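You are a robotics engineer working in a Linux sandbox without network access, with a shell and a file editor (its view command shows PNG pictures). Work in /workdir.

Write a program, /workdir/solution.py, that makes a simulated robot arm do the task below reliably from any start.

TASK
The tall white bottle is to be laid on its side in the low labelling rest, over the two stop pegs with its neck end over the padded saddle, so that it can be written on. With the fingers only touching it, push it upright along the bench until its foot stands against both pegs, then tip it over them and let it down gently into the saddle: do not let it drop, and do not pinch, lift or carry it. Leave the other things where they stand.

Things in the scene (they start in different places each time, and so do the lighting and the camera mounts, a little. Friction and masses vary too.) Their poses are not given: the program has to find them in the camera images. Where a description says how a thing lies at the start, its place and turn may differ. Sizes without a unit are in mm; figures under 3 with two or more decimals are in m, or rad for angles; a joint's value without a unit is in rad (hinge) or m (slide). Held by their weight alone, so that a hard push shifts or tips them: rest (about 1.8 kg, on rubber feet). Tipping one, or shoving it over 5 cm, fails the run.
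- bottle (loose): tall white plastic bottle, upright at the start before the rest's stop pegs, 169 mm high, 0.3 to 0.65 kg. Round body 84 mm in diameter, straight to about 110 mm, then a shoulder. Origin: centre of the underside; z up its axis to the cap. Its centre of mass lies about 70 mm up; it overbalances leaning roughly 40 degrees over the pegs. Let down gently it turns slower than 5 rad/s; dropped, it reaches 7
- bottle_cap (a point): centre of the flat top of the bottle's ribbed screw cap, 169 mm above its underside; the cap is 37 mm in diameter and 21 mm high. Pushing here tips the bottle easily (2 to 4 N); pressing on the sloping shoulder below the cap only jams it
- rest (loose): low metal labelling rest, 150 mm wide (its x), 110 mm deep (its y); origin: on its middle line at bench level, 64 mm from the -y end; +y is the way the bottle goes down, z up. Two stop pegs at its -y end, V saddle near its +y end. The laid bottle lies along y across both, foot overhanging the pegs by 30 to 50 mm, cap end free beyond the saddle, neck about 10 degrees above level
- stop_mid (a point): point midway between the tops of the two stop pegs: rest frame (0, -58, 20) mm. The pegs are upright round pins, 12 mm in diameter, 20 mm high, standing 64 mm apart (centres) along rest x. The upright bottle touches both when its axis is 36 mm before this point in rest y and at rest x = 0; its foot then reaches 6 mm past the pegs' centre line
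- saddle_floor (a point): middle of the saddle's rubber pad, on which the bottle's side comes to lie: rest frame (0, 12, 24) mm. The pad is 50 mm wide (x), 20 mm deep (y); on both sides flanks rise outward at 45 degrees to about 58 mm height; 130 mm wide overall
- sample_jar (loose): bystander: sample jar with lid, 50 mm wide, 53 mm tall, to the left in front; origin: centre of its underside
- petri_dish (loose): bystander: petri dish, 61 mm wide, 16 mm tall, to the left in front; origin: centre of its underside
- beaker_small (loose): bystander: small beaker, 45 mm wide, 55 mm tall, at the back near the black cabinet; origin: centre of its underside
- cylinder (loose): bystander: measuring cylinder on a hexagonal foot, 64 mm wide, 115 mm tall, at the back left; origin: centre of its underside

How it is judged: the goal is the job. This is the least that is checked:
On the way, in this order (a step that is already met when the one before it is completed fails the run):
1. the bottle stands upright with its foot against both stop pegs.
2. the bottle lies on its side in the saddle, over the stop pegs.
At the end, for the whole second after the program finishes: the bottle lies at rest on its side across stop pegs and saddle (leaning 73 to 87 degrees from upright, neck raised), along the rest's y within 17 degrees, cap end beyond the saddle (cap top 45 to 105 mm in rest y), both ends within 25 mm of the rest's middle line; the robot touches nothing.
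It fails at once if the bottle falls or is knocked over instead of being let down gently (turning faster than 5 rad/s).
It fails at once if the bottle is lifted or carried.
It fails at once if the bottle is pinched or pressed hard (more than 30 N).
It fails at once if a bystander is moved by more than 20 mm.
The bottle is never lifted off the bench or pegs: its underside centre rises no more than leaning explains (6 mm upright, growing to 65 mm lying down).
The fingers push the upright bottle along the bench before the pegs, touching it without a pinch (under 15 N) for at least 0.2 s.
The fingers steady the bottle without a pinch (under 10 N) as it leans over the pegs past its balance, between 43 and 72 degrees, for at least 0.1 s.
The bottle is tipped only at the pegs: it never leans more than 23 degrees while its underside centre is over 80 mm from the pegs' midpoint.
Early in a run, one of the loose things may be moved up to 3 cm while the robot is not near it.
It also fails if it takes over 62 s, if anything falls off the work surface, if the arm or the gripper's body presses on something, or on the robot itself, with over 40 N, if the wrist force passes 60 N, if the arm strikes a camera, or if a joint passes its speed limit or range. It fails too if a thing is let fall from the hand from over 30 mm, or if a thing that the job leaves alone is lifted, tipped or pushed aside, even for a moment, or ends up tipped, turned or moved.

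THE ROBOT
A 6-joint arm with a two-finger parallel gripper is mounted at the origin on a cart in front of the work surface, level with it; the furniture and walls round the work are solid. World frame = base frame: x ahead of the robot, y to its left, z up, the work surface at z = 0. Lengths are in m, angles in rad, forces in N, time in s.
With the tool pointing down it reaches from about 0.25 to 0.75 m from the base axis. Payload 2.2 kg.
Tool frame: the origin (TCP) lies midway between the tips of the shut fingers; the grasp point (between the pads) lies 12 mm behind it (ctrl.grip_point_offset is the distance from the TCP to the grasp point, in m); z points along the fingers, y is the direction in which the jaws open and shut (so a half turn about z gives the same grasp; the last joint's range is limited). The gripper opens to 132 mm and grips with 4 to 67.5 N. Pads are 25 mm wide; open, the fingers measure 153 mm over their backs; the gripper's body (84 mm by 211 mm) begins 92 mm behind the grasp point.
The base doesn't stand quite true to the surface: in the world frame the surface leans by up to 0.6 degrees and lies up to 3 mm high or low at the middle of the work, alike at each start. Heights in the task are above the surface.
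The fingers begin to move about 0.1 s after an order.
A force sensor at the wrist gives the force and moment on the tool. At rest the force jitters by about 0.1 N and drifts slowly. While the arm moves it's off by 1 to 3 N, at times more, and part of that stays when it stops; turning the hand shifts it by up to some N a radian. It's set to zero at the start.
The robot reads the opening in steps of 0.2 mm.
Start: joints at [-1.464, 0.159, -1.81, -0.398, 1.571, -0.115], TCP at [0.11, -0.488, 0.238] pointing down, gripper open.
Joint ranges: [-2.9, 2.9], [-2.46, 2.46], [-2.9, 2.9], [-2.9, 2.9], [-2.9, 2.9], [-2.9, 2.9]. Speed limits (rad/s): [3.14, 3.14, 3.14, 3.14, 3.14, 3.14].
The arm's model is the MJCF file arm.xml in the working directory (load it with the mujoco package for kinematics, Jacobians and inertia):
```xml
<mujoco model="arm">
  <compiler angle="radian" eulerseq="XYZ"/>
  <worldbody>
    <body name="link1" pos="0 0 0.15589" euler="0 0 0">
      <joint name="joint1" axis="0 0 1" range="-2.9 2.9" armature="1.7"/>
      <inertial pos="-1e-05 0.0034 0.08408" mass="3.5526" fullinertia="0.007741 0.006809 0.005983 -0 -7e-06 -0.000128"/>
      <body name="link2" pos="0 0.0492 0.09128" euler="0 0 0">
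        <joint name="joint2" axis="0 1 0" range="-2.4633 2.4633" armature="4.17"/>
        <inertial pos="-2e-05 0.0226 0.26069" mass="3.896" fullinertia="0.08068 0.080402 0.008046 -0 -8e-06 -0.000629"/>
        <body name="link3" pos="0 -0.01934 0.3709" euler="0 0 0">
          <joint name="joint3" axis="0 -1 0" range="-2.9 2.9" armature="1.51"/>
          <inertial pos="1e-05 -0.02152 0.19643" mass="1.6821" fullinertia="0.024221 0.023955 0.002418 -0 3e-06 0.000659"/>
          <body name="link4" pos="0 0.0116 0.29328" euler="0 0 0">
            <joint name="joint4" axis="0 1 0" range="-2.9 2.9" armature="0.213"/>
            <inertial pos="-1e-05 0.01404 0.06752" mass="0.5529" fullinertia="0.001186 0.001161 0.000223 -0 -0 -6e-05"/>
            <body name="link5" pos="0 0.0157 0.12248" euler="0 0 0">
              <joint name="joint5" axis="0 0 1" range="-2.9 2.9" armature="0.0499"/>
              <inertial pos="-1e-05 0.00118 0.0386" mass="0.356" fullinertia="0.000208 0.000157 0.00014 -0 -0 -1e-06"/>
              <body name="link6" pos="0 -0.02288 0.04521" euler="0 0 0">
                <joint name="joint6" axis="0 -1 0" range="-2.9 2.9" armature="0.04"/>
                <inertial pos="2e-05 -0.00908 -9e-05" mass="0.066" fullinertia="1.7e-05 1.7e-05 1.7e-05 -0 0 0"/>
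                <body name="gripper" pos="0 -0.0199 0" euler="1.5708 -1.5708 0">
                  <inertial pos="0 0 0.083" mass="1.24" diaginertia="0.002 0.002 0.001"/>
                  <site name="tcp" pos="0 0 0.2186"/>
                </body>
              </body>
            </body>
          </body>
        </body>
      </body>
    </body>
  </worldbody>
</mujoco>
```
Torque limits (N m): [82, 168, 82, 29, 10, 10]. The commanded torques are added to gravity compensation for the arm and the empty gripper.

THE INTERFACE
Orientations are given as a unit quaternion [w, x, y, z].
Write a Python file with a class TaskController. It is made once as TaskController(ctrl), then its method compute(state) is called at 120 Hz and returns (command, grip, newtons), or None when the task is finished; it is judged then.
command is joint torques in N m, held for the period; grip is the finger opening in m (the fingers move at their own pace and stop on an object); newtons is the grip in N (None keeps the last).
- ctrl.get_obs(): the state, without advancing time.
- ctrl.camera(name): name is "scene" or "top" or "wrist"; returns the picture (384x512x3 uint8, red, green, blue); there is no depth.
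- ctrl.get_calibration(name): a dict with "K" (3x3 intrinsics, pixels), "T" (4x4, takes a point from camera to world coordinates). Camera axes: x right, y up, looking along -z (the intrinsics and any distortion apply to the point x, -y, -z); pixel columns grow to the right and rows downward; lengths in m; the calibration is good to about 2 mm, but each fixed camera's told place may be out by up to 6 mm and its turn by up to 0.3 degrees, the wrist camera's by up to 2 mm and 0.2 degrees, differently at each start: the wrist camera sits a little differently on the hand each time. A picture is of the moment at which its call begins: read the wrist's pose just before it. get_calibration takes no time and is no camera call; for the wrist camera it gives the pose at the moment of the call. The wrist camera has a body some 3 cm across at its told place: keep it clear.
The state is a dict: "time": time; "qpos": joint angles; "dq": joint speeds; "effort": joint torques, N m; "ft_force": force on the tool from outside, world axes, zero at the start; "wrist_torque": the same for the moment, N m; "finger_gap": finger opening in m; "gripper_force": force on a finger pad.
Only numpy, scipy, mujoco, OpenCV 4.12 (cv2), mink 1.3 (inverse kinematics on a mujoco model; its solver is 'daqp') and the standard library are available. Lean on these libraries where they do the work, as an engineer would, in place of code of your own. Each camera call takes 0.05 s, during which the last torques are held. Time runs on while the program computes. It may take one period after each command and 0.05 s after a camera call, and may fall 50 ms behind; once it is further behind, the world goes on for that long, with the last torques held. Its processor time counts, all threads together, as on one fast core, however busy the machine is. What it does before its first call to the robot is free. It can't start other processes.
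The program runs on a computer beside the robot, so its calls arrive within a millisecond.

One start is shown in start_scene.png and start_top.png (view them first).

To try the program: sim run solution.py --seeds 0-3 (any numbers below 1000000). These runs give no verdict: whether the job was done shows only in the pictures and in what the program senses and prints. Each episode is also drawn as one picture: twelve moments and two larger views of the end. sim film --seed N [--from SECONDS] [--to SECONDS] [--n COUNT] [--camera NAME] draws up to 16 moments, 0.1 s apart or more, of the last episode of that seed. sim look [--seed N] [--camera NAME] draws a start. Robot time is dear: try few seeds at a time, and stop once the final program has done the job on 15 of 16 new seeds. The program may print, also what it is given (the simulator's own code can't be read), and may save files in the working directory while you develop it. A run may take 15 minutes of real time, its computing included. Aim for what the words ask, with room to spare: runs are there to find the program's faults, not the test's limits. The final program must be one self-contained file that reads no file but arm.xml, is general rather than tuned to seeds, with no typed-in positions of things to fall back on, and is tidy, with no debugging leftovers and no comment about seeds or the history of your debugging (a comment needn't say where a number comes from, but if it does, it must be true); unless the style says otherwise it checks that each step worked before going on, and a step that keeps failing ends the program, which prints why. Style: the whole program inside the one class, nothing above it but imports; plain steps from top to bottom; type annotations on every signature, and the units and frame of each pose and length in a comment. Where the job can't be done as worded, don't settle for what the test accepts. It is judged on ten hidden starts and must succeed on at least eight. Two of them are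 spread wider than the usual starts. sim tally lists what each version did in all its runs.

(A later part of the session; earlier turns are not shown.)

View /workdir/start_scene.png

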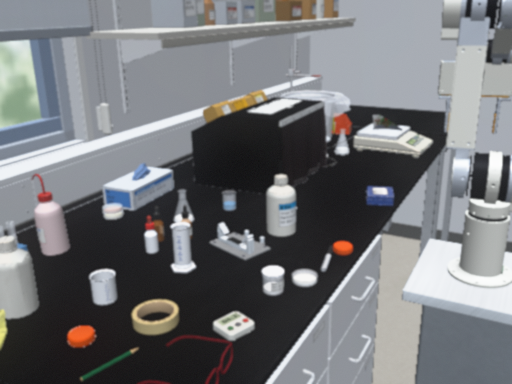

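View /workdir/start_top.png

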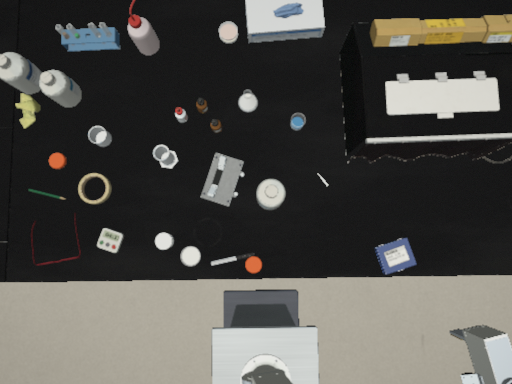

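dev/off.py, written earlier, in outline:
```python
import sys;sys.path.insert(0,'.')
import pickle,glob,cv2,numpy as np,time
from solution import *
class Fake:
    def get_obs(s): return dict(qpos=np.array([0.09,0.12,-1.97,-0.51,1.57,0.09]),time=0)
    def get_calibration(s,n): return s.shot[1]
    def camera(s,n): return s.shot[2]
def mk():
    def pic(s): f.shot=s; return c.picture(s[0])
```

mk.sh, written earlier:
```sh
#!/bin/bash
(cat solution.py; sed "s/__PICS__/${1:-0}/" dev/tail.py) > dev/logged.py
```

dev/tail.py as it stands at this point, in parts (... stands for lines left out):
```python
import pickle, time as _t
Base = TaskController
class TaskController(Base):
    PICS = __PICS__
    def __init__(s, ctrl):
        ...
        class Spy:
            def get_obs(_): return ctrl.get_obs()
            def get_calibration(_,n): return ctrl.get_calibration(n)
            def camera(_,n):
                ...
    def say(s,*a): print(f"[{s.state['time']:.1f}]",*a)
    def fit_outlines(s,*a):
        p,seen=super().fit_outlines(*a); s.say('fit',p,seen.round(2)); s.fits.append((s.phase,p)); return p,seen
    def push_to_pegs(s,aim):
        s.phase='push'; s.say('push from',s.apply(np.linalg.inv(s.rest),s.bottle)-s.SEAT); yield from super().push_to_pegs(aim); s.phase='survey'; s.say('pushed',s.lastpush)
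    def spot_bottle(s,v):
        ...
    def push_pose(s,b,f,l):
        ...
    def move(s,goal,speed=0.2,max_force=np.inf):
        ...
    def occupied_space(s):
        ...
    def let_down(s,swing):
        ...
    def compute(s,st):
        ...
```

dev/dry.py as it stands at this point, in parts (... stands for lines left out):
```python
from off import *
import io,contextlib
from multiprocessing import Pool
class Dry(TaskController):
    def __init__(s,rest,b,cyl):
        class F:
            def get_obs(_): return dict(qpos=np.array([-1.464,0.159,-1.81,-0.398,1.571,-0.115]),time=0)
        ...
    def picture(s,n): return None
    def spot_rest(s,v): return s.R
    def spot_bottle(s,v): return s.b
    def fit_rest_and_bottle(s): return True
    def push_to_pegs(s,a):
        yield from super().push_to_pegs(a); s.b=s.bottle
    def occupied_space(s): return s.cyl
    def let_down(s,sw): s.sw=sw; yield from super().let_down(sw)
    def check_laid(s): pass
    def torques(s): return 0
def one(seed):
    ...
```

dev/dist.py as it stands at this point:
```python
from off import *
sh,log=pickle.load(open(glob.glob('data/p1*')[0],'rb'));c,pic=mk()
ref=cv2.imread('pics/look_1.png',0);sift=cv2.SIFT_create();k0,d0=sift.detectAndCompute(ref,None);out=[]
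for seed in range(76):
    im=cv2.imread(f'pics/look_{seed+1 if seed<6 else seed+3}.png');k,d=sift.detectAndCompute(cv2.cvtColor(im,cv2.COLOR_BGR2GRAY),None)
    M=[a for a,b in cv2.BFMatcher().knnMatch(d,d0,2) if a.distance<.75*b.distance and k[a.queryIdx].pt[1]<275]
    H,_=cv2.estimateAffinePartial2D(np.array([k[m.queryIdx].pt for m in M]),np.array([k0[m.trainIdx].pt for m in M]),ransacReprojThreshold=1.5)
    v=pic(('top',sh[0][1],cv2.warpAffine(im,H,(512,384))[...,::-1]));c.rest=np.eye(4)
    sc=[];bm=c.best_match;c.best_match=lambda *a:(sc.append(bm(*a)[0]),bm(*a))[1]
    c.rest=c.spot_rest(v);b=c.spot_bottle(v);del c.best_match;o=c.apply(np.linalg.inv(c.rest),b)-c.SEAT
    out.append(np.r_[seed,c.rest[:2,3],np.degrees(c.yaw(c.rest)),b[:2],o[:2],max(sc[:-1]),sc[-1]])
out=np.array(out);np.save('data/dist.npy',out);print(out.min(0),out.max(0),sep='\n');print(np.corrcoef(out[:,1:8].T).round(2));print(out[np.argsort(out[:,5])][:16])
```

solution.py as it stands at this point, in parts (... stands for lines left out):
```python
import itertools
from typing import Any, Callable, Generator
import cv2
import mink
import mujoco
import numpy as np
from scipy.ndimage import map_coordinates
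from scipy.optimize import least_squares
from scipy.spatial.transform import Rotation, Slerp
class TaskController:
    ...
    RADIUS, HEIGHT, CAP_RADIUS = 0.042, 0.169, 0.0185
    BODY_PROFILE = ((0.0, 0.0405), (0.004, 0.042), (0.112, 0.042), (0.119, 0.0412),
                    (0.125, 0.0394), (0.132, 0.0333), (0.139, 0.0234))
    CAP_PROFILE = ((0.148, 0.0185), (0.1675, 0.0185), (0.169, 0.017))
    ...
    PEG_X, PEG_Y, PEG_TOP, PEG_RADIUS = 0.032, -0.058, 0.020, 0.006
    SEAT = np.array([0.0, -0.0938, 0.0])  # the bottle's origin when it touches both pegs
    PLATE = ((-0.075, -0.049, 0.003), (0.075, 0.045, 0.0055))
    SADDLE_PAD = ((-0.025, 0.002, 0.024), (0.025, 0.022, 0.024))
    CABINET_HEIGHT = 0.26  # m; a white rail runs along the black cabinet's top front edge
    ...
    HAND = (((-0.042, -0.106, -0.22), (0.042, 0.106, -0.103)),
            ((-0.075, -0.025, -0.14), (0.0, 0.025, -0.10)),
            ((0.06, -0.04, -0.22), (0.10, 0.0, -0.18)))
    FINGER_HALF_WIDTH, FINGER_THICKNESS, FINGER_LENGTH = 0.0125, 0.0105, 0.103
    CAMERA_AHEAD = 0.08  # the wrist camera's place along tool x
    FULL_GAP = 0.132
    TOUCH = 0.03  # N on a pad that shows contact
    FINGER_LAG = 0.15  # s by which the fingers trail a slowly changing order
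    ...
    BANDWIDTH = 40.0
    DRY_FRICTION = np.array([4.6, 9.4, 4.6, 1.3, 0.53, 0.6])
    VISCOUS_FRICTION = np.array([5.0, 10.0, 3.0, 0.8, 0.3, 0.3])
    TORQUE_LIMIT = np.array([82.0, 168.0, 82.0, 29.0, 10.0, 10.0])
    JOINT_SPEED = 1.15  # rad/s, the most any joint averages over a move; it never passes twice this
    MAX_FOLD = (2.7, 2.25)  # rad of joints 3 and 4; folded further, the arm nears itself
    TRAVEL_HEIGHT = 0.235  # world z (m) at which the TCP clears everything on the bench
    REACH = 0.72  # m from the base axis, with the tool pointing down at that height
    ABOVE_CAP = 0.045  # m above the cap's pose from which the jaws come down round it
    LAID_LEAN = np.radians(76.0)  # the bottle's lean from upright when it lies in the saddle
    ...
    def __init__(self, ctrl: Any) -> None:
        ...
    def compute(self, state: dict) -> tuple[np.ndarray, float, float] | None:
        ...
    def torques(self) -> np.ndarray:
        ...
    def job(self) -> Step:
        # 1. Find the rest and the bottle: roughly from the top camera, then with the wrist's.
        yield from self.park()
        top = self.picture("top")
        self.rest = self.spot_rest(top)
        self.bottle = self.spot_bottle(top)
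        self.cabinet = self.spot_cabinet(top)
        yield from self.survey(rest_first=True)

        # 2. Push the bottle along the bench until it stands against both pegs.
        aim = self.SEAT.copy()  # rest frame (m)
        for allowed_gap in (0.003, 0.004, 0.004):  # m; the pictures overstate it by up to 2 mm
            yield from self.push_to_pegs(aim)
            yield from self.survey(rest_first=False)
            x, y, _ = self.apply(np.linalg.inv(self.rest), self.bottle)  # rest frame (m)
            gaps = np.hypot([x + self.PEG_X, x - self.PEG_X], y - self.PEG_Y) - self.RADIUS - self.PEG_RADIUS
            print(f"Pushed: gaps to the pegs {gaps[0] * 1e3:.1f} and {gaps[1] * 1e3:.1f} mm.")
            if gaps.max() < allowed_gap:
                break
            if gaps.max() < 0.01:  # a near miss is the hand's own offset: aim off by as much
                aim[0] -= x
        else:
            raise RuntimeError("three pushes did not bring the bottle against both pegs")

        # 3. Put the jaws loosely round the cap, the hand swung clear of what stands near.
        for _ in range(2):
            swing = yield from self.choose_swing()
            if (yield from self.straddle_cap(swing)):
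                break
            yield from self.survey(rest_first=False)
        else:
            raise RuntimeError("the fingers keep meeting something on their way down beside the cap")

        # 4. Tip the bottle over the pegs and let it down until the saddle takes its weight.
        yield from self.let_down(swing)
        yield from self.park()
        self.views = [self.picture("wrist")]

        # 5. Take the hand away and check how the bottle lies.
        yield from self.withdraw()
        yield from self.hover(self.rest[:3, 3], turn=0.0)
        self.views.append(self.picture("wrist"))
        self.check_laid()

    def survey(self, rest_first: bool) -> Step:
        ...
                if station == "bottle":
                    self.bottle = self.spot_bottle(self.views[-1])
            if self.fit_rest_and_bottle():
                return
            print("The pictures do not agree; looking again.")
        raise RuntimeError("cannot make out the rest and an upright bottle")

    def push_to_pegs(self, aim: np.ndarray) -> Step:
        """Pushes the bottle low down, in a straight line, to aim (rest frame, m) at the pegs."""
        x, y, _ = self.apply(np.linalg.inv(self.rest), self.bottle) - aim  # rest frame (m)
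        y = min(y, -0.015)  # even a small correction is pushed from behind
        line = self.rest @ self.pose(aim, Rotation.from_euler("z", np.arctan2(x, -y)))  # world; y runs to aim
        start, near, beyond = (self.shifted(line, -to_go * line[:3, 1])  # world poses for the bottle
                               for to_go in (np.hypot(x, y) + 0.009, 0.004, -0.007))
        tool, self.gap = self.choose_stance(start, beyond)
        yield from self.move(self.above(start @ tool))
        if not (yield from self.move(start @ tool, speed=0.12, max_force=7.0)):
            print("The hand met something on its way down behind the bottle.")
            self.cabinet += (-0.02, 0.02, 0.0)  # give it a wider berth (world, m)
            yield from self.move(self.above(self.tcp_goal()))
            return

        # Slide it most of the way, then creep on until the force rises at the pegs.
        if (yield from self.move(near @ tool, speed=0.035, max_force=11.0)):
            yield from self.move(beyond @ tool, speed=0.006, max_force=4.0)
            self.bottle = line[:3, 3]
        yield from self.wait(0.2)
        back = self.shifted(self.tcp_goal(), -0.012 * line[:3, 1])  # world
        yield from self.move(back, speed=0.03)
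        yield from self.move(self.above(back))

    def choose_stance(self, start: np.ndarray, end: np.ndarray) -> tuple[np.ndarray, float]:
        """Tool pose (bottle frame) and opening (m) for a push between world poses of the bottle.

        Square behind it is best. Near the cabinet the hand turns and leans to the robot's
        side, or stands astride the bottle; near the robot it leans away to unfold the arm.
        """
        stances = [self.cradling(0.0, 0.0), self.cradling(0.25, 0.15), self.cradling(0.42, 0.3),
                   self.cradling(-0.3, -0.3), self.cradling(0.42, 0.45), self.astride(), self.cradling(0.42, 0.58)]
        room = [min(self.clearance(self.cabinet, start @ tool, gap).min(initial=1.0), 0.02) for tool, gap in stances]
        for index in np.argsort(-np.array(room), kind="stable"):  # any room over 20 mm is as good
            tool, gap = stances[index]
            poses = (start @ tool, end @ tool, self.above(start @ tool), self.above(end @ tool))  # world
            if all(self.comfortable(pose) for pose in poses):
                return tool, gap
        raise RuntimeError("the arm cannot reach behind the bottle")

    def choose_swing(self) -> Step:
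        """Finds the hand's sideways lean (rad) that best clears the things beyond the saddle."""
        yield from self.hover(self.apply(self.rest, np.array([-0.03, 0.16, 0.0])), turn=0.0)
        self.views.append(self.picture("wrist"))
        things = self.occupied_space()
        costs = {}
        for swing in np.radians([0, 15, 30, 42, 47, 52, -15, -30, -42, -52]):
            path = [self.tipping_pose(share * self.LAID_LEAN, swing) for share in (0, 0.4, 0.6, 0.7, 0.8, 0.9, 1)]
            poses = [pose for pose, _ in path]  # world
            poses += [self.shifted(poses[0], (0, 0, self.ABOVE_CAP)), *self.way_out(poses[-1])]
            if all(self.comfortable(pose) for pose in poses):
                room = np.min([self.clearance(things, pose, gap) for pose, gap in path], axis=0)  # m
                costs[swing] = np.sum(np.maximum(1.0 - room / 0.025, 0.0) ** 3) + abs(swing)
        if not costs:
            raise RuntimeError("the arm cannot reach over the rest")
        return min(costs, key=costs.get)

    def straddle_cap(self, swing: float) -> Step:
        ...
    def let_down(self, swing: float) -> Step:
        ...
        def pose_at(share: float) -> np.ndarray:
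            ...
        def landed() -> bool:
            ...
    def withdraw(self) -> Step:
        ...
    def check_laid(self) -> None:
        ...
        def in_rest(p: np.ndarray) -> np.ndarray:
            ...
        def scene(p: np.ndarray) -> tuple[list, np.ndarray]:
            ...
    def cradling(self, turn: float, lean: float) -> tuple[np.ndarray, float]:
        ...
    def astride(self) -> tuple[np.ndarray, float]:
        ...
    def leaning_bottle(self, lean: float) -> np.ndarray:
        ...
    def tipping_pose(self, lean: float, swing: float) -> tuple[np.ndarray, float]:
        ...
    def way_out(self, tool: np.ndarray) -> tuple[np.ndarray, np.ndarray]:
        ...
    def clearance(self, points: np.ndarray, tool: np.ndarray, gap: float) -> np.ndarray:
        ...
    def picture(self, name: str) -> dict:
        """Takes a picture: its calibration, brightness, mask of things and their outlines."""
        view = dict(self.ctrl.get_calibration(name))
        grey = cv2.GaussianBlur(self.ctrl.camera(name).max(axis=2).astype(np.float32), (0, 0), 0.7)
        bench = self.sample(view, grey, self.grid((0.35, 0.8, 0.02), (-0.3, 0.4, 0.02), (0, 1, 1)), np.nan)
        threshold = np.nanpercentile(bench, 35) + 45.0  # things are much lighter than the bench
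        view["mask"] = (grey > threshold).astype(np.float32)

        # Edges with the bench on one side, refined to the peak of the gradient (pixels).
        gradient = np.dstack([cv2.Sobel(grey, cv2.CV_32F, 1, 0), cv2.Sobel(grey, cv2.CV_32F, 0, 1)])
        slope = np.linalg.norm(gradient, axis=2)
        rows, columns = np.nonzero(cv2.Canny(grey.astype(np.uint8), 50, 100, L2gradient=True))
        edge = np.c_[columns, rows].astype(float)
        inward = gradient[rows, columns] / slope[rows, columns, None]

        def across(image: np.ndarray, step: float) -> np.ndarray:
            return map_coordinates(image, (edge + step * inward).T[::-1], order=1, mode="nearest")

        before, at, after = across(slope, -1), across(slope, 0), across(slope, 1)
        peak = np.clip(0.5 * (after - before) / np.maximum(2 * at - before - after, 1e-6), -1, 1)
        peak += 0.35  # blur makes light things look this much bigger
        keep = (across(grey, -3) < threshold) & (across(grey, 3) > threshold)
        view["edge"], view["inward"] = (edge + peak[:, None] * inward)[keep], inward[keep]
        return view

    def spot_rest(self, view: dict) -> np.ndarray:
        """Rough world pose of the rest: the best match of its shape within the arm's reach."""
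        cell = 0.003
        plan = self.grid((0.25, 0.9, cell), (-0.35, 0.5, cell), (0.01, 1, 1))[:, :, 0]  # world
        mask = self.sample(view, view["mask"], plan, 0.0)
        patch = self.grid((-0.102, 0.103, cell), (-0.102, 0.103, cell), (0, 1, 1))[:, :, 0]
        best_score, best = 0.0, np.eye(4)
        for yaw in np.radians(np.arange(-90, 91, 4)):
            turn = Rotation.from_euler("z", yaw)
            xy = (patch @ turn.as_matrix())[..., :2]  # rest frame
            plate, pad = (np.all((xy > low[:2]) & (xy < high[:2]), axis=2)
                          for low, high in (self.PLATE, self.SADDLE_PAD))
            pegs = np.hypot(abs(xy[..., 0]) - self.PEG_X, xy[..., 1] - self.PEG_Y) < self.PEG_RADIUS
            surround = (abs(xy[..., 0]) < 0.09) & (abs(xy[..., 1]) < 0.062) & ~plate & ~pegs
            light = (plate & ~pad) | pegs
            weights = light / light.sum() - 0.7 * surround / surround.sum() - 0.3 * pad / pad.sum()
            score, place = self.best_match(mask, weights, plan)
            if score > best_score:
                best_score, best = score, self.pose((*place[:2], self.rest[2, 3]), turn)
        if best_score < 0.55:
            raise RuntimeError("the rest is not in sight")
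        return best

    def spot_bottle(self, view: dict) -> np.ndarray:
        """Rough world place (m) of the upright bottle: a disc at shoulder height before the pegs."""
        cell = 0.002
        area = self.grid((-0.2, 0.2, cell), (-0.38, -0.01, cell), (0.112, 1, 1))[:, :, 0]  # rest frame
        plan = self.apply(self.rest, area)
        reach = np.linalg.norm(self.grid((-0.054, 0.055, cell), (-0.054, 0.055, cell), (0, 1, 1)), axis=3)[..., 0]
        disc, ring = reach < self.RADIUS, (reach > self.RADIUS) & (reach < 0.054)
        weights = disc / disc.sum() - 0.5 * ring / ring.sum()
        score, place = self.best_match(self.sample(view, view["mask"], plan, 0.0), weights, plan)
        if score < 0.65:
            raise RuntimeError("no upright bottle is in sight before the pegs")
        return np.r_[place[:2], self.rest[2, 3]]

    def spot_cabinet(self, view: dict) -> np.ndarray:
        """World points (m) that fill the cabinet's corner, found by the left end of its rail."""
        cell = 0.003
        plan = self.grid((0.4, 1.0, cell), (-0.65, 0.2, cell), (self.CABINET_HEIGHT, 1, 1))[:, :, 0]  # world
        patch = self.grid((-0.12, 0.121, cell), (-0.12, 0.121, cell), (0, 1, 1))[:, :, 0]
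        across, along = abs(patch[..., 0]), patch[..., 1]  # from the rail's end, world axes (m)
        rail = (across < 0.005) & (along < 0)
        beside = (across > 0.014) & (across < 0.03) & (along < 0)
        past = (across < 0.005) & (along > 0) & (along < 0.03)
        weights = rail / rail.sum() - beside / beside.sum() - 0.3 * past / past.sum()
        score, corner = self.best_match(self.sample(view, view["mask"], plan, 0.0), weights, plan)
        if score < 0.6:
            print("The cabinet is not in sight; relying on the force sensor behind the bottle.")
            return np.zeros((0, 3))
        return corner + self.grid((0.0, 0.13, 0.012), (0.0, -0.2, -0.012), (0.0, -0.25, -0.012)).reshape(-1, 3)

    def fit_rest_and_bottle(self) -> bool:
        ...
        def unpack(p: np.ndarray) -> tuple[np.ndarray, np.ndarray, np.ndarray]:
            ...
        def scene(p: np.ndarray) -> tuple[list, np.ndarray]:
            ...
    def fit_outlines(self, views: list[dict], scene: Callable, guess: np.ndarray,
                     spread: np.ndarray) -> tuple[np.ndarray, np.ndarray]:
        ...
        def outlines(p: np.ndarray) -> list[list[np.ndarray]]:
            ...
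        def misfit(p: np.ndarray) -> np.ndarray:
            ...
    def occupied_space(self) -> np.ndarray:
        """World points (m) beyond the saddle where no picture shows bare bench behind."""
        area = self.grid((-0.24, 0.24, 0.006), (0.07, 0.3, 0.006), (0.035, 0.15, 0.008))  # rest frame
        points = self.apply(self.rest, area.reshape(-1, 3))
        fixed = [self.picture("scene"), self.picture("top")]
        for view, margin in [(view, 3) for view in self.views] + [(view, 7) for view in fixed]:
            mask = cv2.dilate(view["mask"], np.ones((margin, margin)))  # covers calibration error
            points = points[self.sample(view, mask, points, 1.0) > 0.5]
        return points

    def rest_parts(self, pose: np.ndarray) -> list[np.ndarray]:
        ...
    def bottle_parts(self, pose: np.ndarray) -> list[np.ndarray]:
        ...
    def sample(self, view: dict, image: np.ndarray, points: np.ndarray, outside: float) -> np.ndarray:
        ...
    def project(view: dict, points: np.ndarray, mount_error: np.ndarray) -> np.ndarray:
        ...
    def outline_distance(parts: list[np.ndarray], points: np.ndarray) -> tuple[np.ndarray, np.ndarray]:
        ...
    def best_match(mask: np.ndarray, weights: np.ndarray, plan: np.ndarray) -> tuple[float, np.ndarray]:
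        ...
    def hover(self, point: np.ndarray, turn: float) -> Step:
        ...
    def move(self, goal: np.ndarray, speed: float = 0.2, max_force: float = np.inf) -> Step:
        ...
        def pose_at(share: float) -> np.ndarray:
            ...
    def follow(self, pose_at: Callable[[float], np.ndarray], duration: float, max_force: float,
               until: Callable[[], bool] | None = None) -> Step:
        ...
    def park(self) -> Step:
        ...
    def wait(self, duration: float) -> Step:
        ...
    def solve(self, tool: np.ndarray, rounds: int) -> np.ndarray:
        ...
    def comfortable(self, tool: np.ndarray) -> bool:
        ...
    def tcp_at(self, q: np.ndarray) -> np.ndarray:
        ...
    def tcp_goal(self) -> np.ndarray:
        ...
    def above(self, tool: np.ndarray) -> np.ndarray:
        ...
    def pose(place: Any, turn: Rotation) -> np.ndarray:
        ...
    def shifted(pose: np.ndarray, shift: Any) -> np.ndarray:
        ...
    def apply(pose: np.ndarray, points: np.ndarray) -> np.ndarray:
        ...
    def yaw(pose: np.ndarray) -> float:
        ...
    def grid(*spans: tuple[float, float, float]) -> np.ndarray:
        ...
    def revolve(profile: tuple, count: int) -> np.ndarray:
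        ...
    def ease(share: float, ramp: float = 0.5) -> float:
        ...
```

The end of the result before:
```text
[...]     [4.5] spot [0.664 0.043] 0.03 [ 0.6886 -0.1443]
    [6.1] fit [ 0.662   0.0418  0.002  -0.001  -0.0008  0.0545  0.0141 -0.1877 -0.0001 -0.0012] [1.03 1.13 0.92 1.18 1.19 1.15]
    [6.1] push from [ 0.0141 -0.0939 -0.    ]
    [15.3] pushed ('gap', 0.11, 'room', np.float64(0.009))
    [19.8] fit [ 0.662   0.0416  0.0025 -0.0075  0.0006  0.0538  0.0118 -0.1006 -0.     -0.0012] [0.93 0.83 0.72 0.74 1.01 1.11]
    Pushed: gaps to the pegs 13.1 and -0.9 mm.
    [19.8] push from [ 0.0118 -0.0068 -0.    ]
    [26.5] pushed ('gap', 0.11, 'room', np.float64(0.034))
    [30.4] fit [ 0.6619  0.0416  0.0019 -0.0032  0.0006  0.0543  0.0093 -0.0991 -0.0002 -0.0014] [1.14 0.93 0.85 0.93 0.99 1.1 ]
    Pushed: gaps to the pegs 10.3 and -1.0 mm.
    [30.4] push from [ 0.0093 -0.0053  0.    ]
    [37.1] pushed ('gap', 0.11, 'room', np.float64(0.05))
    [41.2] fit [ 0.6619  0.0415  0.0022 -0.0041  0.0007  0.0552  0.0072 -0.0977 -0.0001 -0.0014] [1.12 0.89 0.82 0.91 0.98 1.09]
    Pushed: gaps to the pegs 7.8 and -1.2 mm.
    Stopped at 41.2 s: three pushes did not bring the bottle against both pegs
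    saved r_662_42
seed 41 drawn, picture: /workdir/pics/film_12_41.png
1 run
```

```bash
cd /workdir; python dev/ana.py r_662_42; sim film --seed 41 --from 9 --to 13.5 --n 8 --camera wrist; python - <<'E'
import sys;sys.path.insert(0,'dev')
from off import *
D=pickle.load(open('data/r_662_42.pkl','rb'));c,pic=mk();c.rest=D['rest'];c.cabinet=c.spot_cabinet(pic(D['shots'][0]));c.q_goal=D['shots'][6][3]['qpos']
for x,y in((.0118,-.015),(.006,-.015)):
  line=c.rest@c.pose(c.SEAT,Rotation.from_euler('z',np.arctan2(x,-y)));st=c.shifted(line,-.028*line[:3,1])
  for T,g in [c.cradling(*a) for a in((0,0),(.25,.15),(.42,.3),(.42,.45),(.42,.58))]+[c.astride()]:
    print(round(g,4),c.clearance(c.cabinet,st@T,g).min().round(3),[(c.comfortable(P),c.solve(P,12)[2:].round(2)) for P in(st@T,c.above(st@T))])
E
```

View /workdir/m.png

View /workdir/pics/part_6_41.png

```text
picture: /workdir/pics/part_6_41.png
0.048 -0.006 [(False, array([-0.29,  0.33,  1.79, -2.64])), (False, array([ 0.22,  0.91,  1.8 , -2.6 ]))]
0.0485 -0.012 [(True, array([-0.93, -0.2 ,  1.95, -2.5 ])), (False, array([-0.44,  0.41,  1.95, -2.5 ]))]
0.0502 0.003 [(True, array([-1.28, -0.61,  2.06, -2.38])), (True, array([-1.01, -0.1 ,  2.06, -2.38]))]
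0.0533 0.006 [(True, array([-1.42, -0.84,  2.16, -2.41])), (True, array([-1.23, -0.36,  2.16, -2.41]))]
0.0574 0.007 [(True, array([-1.52, -1.05,  2.24, -2.42])), (True, array([-1.39, -0.58,  2.24, -2.42]))]
0.11 0.034 [(True, array([-1.77, -1.48,  2.15, -1.01])), (True, array([-1.69, -0.99,  2.15, -1.01]))]
0.048 -0.008 [(True, array([-0.75, -0.  ,  1.87, -2.41])), (False, array([ 0.21,  0.86,  1.87, -2.41]))]
0.0485 0.006 [(True, array([-1.23, -0.5 ,  2.  , -2.23])), (True, array([-0.92,  0.04,  2.  , -2.23]))]
0.0502 0.014 [(True, array([-1.53, -0.95,  2.06, -2.07])), (True, array([-1.33, -0.43,  2.06, -2.07]))]
0.0533 0.017 [(True, array([-1.65, -1.22,  2.12, -2.08])), (True, array([-1.52, -0.72,  2.12, -2.08]))]
0.0574 0.019 [(True, array([-1.72, -1.46,  2.18, -2.08])), (True, array([-1.65, -0.98,  2.18, -2.08]))]
0.11 0.068 [(True, array([-1.85, -1.78,  2.02, -0.67])), (True, array([-1.82, -1.29,  2.02, -0.67]))]
```

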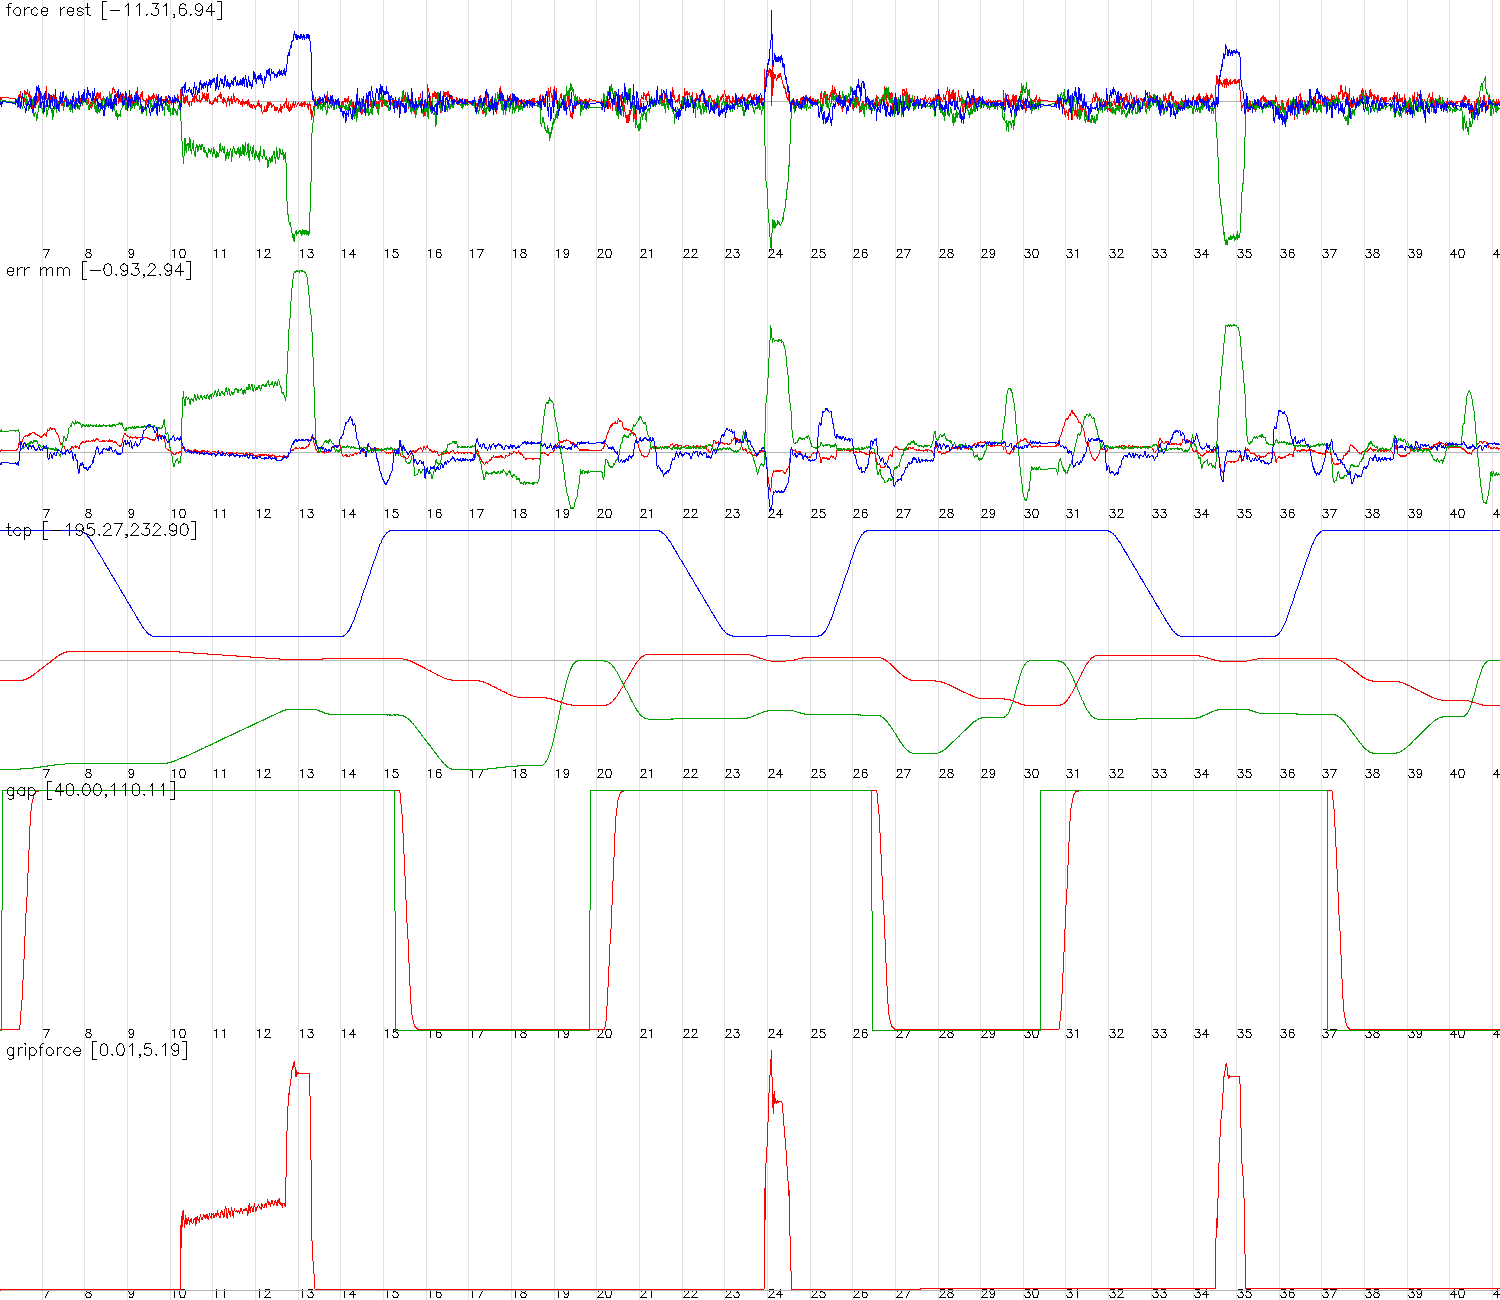

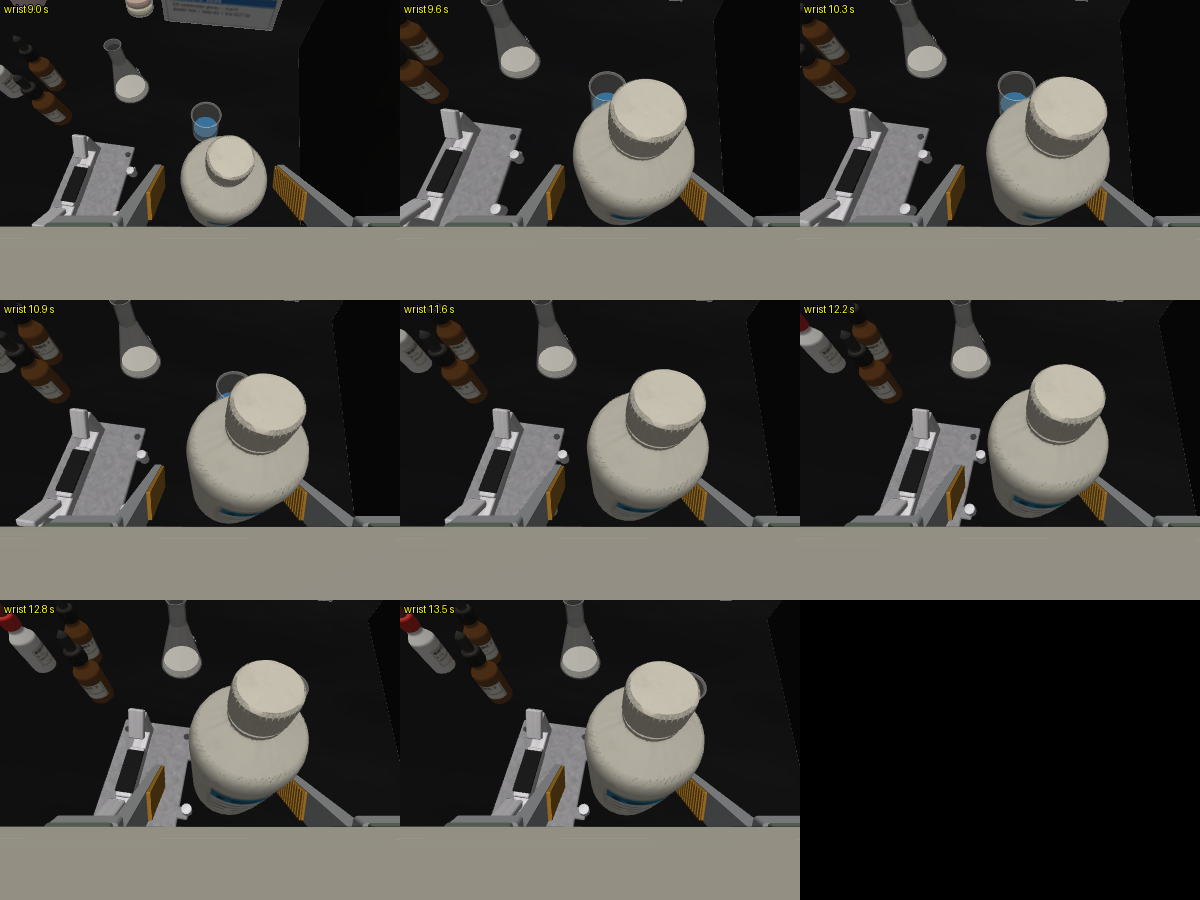

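```bash
cd /workdir; python - <<'E'
s=open('solution.py').read()
def rep(a,b):
    global s
    assert s.count(a)==1,(s.count(a),a); s=s.replace(a,b)
def between(a,b,new):
    global s
    i=s.index(a);j=s.index(b,i);s=s[:i]+new+s[j:]
rep('''        aim = self.SEAT.copy()  # rest frame (m)
''','')
rep("yield from self.push_to_pegs(aim)","yield from self.push_to_pegs()")
rep('''            if gaps.max() < 0.01:  # a near miss is the hand's own offset: aim off by as much
                aim[0] -= x
''','')
between("    def push_to_pegs","    def choose_swing",'''    def push_to_pegs(self) -> Step:
        """Pushes the bottle low down, in a straight line, towards its seat against the pegs."""
        x, y, _ = self.apply(np.linalg.inv(self.rest), self.bottle) - self.SEAT  # rest frame (m)
        distance = np.hypot(x, y)  # m
        line = self.rest @ self.pose(self.SEAT, Rotation.from_euler("z", np.arctan2(x, abs(y))))  # world
        start, short, near, beyond = (self.shifted(line, -to_go * line[:3, 1])  # world poses of the bottle
                                      for to_go in (distance + 0.009, 0.023, 0.004, -0.007))

        # Square behind the bottle is best. Near the cabinet the hand turns and leans to the
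        # robot's side; near the robot it leans away to unfold the arm. A cornered bottle is
        # first brought out with one pad, which steers poorly and so stops short of the pegs.
        cradles = [self.cradling(turn, lean) for turn, lean in
                   ((0.0, 0.0), (0.25, 0.15), (0.42, 0.3), (-0.3, -0.3), (0.42, 0.45), (0.42, 0.58))]
        tool, self.gap, room = self.roomiest(cradles, start, beyond)
        cornered = room < 0.008 and distance > 0.045
        if cornered:
            tool, self.gap, room = self.roomiest([self.astride(), *cradles], start, short)

        yield from self.move(self.above(start @ tool))
        if not (yield from self.move(start @ tool, speed=0.12, max_force=7.0)):
            print("The hand met something on its way down behind the bottle.")
            self.cabinet += (-0.02, 0.02, 0.0)  # give it a wider berth (world, m)
            yield from self.move(self.above(self.tcp_goal()))
            return

        # Slide it most of the way, then creep on until the force rises at the pegs.
        if (yield from self.move((short if cornered else near) @ tool, speed=0.035, max_force=11.0)) and not cornered:
            yield from self.move(beyond @ tool, speed=0.006, max_force=4.0 if distance > 0.008 else 7.0)
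        self.bottle = (self.tcp_goal() @ np.linalg.inv(tool))[:3, 3]
        yield from self.wait(0.2)
        back = self.shifted(self.tcp_goal(), -0.009 * line[:3, 1])  # world
        yield from self.move(back, speed=0.03)
        yield from self.move(self.above(back))

    def roomiest(self, stances: list[tuple[np.ndarray, float]], start: np.ndarray,
                 end: np.ndarray) -> tuple[np.ndarray, float, float]:
        """The first stance with ample room (else most) for a push between the bottle's world poses.

        A stance is a tool pose (bottle frame) and an opening (m). The room (m) that it leaves
        to the cabinet is returned with it.
        """
        options = []
        for tool, gap in stances:
            path = [start @ tool, (start + end) / 2 @ tool, end @ tool]  # world
            room = min(self.clearance(self.cabinet, pose, gap).min(initial=0.02) for pose in path)
            if all(self.comfortable(pose) and self.comfortable(self.above(pose)) for pose in path[::2]):
                options.append((tool, gap, room))
                if room >= 0.02:
                    break
        if not options:
            raise RuntimeError("the arm cannot reach behind the bottle")
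        return options[np.argmax([room for _, _, room in options])]

''')
open('solution.py','w').write(s)
t=open('dev/tail.py').read()
i=t.index("    def choose_stance");j=t.index("    def move(")
t=t[:i]+"    def roomiest(s,*a):\n        r=super().roomiest(*a); s.lastpush=('gap',round(r[1],4),'room',round(r[2],3)); return r\n"+t[j:]
t=t.replace("def push_to_pegs(s,aim):","def push_to_pegs(s):\n        miss=__MISS__*(len(s.fits)==1); s.SEAT=Base.SEAT+[miss,0,0]").replace("yield from super().push_to_pegs(aim);","yield from super().push_to_pegs(); s.SEAT=Base.SEAT;")
open('dev/tail.py','w').write(t)
d=open('dev/dry.py').read().replace("def push_to_pegs(s,a)","def push_to_pegs(s)").replace("push_to_pegs(a); s.b=s.bottle","push_to_pegs(); s.b=s.bottle if np.linalg.norm(s.bottle-s.apply(s.R,s.SEAT))>.012 else s.apply(s.R,s.SEAT)").replace("if t<17 else rc","if t<30 else rc")
open('dev/dry.py','w').write(d)
E
sed -i 's|sed "s/__PICS__/${1:-0}/"|sed "s/__PICS__/${1:-0}/; s/__MISS__/${2:-0}/"|' dev/mk.sh; dev/mk.sh 0; sim run dev/logged.py --seeds 41; dev/mk.sh 0 0.007; sim run dev/logged.py --seeds 11;  dev/mk.sh 0 -0.007; sim run dev/logged.py --seeds 69
```

```text
seed 41: ran (52.67 s, 0.78 s of it while the program computed)
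  peaks (forces smoothed over 0.04 s; joint_speed as a share of its limit): {'wrist_N': 8.34, 'joint_speed': 0.49}
  printed:
    [0.2] spot [0.658 0.046] 0.1 [ 0.684  -0.1443]
    [4.5] spot [0.664 0.043] 0.03 [ 0.6886 -0.1443]
    [6.1] fit [ 0.662   0.0418  0.002  -0.001  -0.0008  0.0545  0.0141 -0.1877 -0.0001 -0.0012] [1.03 1.13 0.92 1.18 1.19 1.15]
    [6.1] push from [ 0.0141 -0.0939 -0.    ]
    [14.7] pushed ('gap', 0.11, 'room', np.float64(0.009))
    [19.1] fit [ 0.6619  0.0417  0.0019 -0.0017  0.0008  0.0552  0.0116 -0.1169 -0.0002 -0.0013] [1.32 1.17 1.01 1.16 1.04 1.2 ]
    Pushed: gaps to the pegs 25.3 and 14.3 mm.
    [19.1] push from [ 0.0116 -0.0231  0.    ]
    [26.6] creep ended False short by 0.0029
    [28.9] pushed ('gap', np.float64(0.0574), 'room', np.float64(0.01))
    [32.8] fit [ 0.6619  0.0416  0.0023 -0.0011  0.      0.0544 -0.0012 -0.0939 -0.0001 -0.0014] [1.09 0.87 0.8  0.89 0.9  0.98]
    Pushed: gaps to the pegs -0.7 and 0.9 mm.
    [37.9] swing 0.0 voxels 2407 room 0.0606
    Tipped: the front finger bore the cap for 100% of the let-down.
    [51.3] fit [ 0.0004 -0.1032  0.0418  0.0182  1.3266] [0.56 0.59]
    Done: the bottle lies in the saddle, lean 76.0 deg, cap at rest y 61 mm, foot 0 and cap -3 mm off the middle line.
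    saved r_662_42
seed 41 drawn, picture: /workdir/pics/film_13_41.png
1 run
seed 11: ran (53.81 s, 0.73 s of it while the program computed)
  peaks (forces smoothed over 0.04 s; joint_speed as a share of its limit): {'wrist_N': 8.97, 'joint_speed': 0.41}
  printed:
    [0.2] spot [0.523 0.016] -0.38 [ 0.4519 -0.1279]
    [4.2] spot [0.529 0.016] -0.38 [ 0.4587 -0.126 ]
    [5.8] fit [ 0.5311  0.0168 -0.0003 -0.0006  0.0079 -0.383  -0.0139 -0.1594 -0.0011  0.0008] [1.03 1.15 0.94 1.17 1.18 1.17]
    [5.8] push from [-0.0209 -0.0656  0.    ]
    [12.6] creep ended False short by 0.0071
    [15.0] pushed ('gap', np.float64(0.048), 'room', np.float64(0.02))
    [18.7] fit [ 0.5311  0.0166 -0.0005  0.0024  0.0057 -0.3838  0.0063 -0.0972 -0.001   0.0007] [1.14 0.92 0.84 0.91 0.93 1.03]
    Pushed: gaps to the pegs 6.8 and -1.1 mm.
    [18.7] push from [ 0.0063 -0.0034  0.    ]
    [26.8] creep ended False short by 0.0015
    [29.2] pushed ('gap', np.float64(0.048), 'room', np.float64(0.02))
    [34.0] fit [ 0.5311  0.0164 -0.0003  0.0023  0.0063 -0.3834 -0.0007 -0.0937 -0.0009  0.0007] [1.09 0.88 0.81 0.88 0.9  0.95]
    Pushed: gaps to the pegs -0.5 and 0.4 mm.
    [39.1] swing 0.0 voxels 2686 room 0.084
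    Tipped: the front finger bore the cap for 100% of the let-down.
    [52.5] fit [-0.0004 -0.1027  0.0426  0.0048  1.3284] [0.6  0.64]
    Done: the bottle lies in the saddle, lean 76.1 deg, cap at rest y 61 mm, foot -0 and cap -1 mm off the middle line.
    saved r_531_16
seed 11 drawn, picture: /workdir/pics/film_14_11.png
1 run
seed 69: ran (17.0 s, 0.47 s of it while the program computed)
  peaks (forces smoothed over 0.04 s; joint_speed as a share of its limit): {'wrist_N': 1.62, 'joint_speed': 0.42}
  printed:
    [0.2] spot [0.631 0.031] -0.03 [ 0.6352 -0.1352]
    [4.4] spot [0.637 0.034] 0.03 [ 0.6242 -0.1165]
    [5.9] fit [ 0.6354  0.0333  0.0013 -0.0003  0.0008  0.003  -0.0009 -0.1644 -0.0002 -0.0027] [1.02 0.86 0.94 0.15 1.19 0.41]
    The pictures do not agree; looking again.
    [10.7] fit [ 0.6362  0.0329  0.0014 -0.0009  0.0006  0.0047 -0.0012 -0.1645  0.0002 -0.0018] [1.03 0.81 0.96 0.28 0.9  0.4 ]
    The pictures do not agree; looking again.
    [15.5] fit [ 0.6355  0.0333  0.0013 -0.004  -0.0011  0.0021 -0.0007 -0.1649 -0.0002 -0.0026] [1.03 0.79 0.96 0.08 1.19 0.43]
    The pictures do not agree; looking again.
    Stopped at 15.5 s: cannot make out the rest and an upright bottle
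    saved r_637_34
seed 69 drawn, picture: /workdir/pics/film_15_69.png
1 run
```

```bash
cd /workdir; python - <<'E'
import sys;sys.path.insert(0,'dev')
from off import *
D=pickle.load(open('data/r_637_34.pkl','rb'));c,pic=mk();ims=[];ms=[]
for s in D['shots'][1:4]:
    v=pic(s);im=s[2][...,::-1].copy();m=np.dstack([v['mask']*200]*3).astype(np.uint8)
    for u in v['edge'].round().astype(int).clip(0,[511,383]): m[u[1],u[0]]=(0,0,255)
    ims.append(im);ms.append(m)
cv2.imwrite('m.png',np.vstack([np.hstack(ims),np.hstack(ms)]));g=D['shots'][2][2].max(2);print(g[120,150:400:8])
E
```

View /workdir/m.png

```text
[100 226 231 228 229 221  87  88  92 100 108 247 247 247 247 247 247 247 247 247 124 114 103  95  84  76  66  64  58  57  56  55]
```

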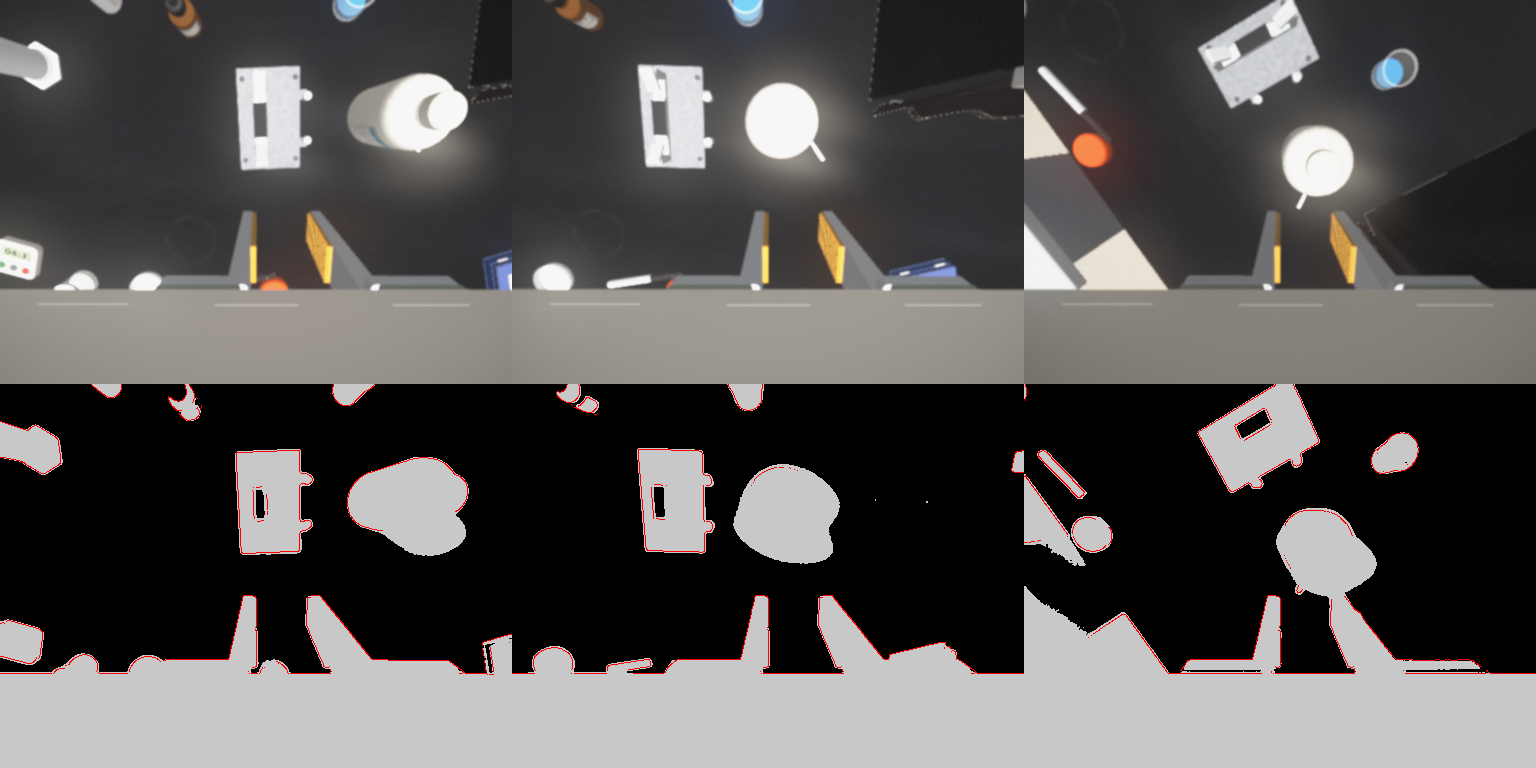

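```bash
cd /workdir; python - <<'E'
s=open('solution.py').read()
def rep(a,b):
    global s
    assert s.count(a)==1,(s.count(a),a); s=s.replace(a,b)
rep('''        threshold = np.nanpercentile(bench, 35) + 45.0  # things are much lighter than the bench
        view["mask"] = (grey > threshold).astype(np.float32)

        # Edges with the bench on one side, refined to the peak of the gradient (pixels).
''','''        above_bench = grey - float(np.nanpercentile(bench, 35))
        view["mask"] = np.clip((above_bench - 25.0) / 90.0, 0.0, 1.0)  # bench 0, glare between, things 1

        # Edges of light things on a dark ground, refined to the peak of the gradient (pixels).
''')
rep("keep = (across(grey, -3) < threshold) & (across(grey, 3) > threshold)","keep = across(grey, -3) < np.minimum(0.62 * across(grey, 3), across(grey, 3) - 35.0)")
rep("points, 1.0) > 0.5]","points, 1.0) > 0.25]")
rep("if best_score < 0.55:","if best_score < 0.4:")
rep("if score < 0.65:","if score < 0.6:")
rep("if score < 0.6:\n            print","if score < 0.5:\n            print")
open('solution.py','w').write(s)
E
cat > dev/replay.py <<'E'
from off import *
for f in sorted(glob.glob('data/r_*')):
    D=pickle.load(open(f,'rb'));c,pic=mk();S=D['shots'];sc=[];bm=c.best_match
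    c.best_match=lambda *a:(sc.append(bm(*a)[0]),bm(*a))[1]
    fo=c.fit_outlines;res=[];c.fit_outlines=lambda *a:(res.append(fo(*a)),res[-1])[1]
    v=pic(S[0]);c.rest=c.spot_rest(v);c.bottle=c.spot_bottle(v)
    for G in ((1,2,3),(6,5,4)):
        if f.endswith('637_34.pkl') and G[0]==6 or len(D['fits'])<2 or f.endswith('607_19.pkl') and G[0]==6: continue
        c.views=[pic(S[i]) for i in G];sc.clear();c.rest=c.spot_rest(c.views[0]);c.bottle=c.spot_bottle(c.views[1]);b=c.bottle.copy();ok=c.fit_rest_and_bottle()
        p,seen=res[-1];print(f[5:],ok,round(max(sc[:-1]),2),round(sc[-1],2),(p[:3]*1e3).round(1),p[5].round(4),((p[6:8]-c.SEAT[:2])*1e3).round(1),(p[8:]*1e3).round(1),seen.round(2),'spot err',(np.linalg.norm(b-c.bottle)*1e3).round(1))
    if len(D['fits'][-1][1])==5:
        c.rest=D['rest'];c.views=[pic(s) for s in S[-2:]];c.check_laid()
E
python dev/replay.py; python dev/dist2.py | head -1; cp data/dist.npy data/dist0.npy; python dev/dist.py | head -2; python -c "
import numpy as np;print(np.abs(np.load('data/dist.npy')-np.load('data/dist0.npy')).max(0))"
```

```text
r_517_177.pkl False 0.87 0.94 [516.4 177.2   1.7] -0.3903 [ 12.8 -65.9] [0.2 0.1] [1.03 1.14 0.96 1.19 0.48 1.17] spot err 0.0
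r_517_177.pkl True 0.84 0.85 [516.5 176.7   1.1] -0.3901 [-1.  -0.8] [0.4 0.3] [0.98 0.97 0.81 0.87 0.8  0.86] spot err 2.3
Done: the bottle lies in the saddle, lean 74.6 deg, cap at rest y 58 mm, foot 1 and cap -2 mm off the middle line.
r_531_16.pkl True 0.87 0.96 [531.1  16.8  -0.3] -0.383 [-13.9 -65.6] [-1.1  0.8] [1.03 1.15 0.95 1.17 1.18 1.17] spot err 0.4
r_531_16.pkl True 0.84 0.86 [531.1  16.6  -0.5] -0.384 [ 6.3 -3.5] [-1.   0.7] [0.99 1.08 0.86 0.92 1.15 0.96] spot err 2.1
Done: the bottle lies in the saddle, lean 75.9 deg, cap at rest y 61 mm, foot -0 and cap -1 mm off the middle line.
r_558_-73.pkl True 0.85 0.94 [558.  -73.2   1.7] 0.0602 [   3.7 -100.6] [-0.2 -2.8] [1.02 1.13 0.91 1.18 1.07 1.13] spot err 3.9
r_558_-73.pkl True 0.83 0.84 [557.8 -73.3   1.3] 0.0611 [-0.6 -1. ] [-0.2 -2.9] [1.02 0.95 0.79 0.88 1.08 0.88] spot err 3.1
Done: the bottle lies in the saddle, lean 76.7 deg, cap at rest y 63 mm, foot -1 and cap -0 mm off the middle line.
r_607_19.pkl False 0.88 0.96 [608.   19.    0.1] 0.1222 [ -16.  -111.9] [0.2 0. ] [1.04 1.13 0.86 1.18 0.33 1.17] spot err 0.0
r_608_18.pkl True 0.88 0.96 [608.3  18.7  -0.3] 0.1231 [ -16.2 -112.1] [0.5 0.3] [1.04 1.13 0.86 1.18 1.07 1.16] spot err 1.6
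r_608_18.pkl True 0.85 0.85 [608.2  18.6  -1. ] 0.123 [-1.3 -1.8] [0.4 0.1] [1.   0.96 0.81 0.89 1.08 0.88] spot err 2.1
Done: the bottle lies in the saddle, lean 73.7 deg, cap at rest y 61 mm, foot 1 and cap -1 mm off the middle line.
r_617_234.pkl True 0.86 0.93 [617.4 234.    2.6] -0.2566 [-16.9 -64.9] [-1.3 -1.6] [1.02 1.16 0.95 1.17 1.15 1.13] spot err 3.7
r_617_234.pkl True 0.83 0.84 [617.2 234.1   2.3] -0.2563 [0.4 0.3] [-1.4 -1.6] [1.01 0.94 0.8  0.88 1.09 0.88] spot err 4.3
Done: the bottle lies in the saddle, lean 76.9 deg, cap at rest y 64 mm, foot -0 and cap 0 mm off the middle line.
r_637_34.pkl True 0.78 0.78 [635.4  33.4   0.8] 0.0033 [ -0.9 -71. ] [-0.2 -2.7] [1.02 1.12 0.95 1.14 1.19 0.98] spot err 4.3
r_656_229.pkl False 0.88 0.95 [656.9 229.    1.7] -0.384 [-17.7 -95.5] [ 0.6 -1.6] [1.04 1.13 0.94 1.18 0.13 0.74] spot err 0.0
r_656_229.pkl True 0.85 0.85 [655.9 229.1   1.7] -0.3821 [-1.4 -1.2] [ 0.8 -2.7] [1.03 0.97 0.8  0.88 0.81 0.87] spot err 3.4
Done: the bottle lies in the saddle, lean 74.5 deg, cap at rest y 60 mm, foot -0 and cap 3 mm off the middle line.
r_662_42.pkl True 0.84 0.94 [662.   41.8   2. ] 0.0545 [ 14. -94.] [-0.1 -1.2] [1.03 1.13 0.92 1.18 1.19 1.15] spot err 3.3
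r_662_42.pkl True 0.84 0.94 [661.9  41.7   1.9] 0.0549 [ 11.7 -23.1] [-0.2 -1.3] [1.04 1.2  1.02 1.18 1.33 1.18] spot err 2.1
Done: the bottle lies in the saddle, lean 76.1 deg, cap at rest y 61 mm, foot 0 and cap -3 mm off the middle line.
r_670_5.pkl True 0.86 0.94 [669.5   5.    3.6] -0.3349 [  8.8 -96.4] [ 0.1 -2.6] [1.03 1.09 0.92 1.19 1.1  1.17] spot err 4.0
r_670_5.pkl True 0.84 0.85 [669.6   4.9   3.1] -0.336 [-0.9 -0.7] [ 0.1 -2.6] [1.03 0.93 0.81 0.88 1.1  0.87] spot err 2.9
Done: the bottle lies in the saddle, lean 75.7 deg, cap at rest y 62 mm, foot -1 and cap 2 mm off the middle line.
[ 0.667  -0.269   0.26    0.9739] [ 0.676  -0.263   0.26    0.9888] [ 0.6705 -0.2652  0.26    0.9846]
[  0.       0.463   -0.077  -22.       0.4499  -0.2686  -0.024   -0.1122   0.7575   0.8011]
[75.      0.673   0.235   6.      0.6935  0.0865  0.028  -0.0602  0.8405  0.9421]
[0.00000000e+00 3.00000000e-03 3.00000000e-03 4.00000000e+00
 1.14606893e-02 1.00325770e-02 1.40000000e-02 6.00000000e-03
 7.86787868e-02 6.51934147e-02]
```

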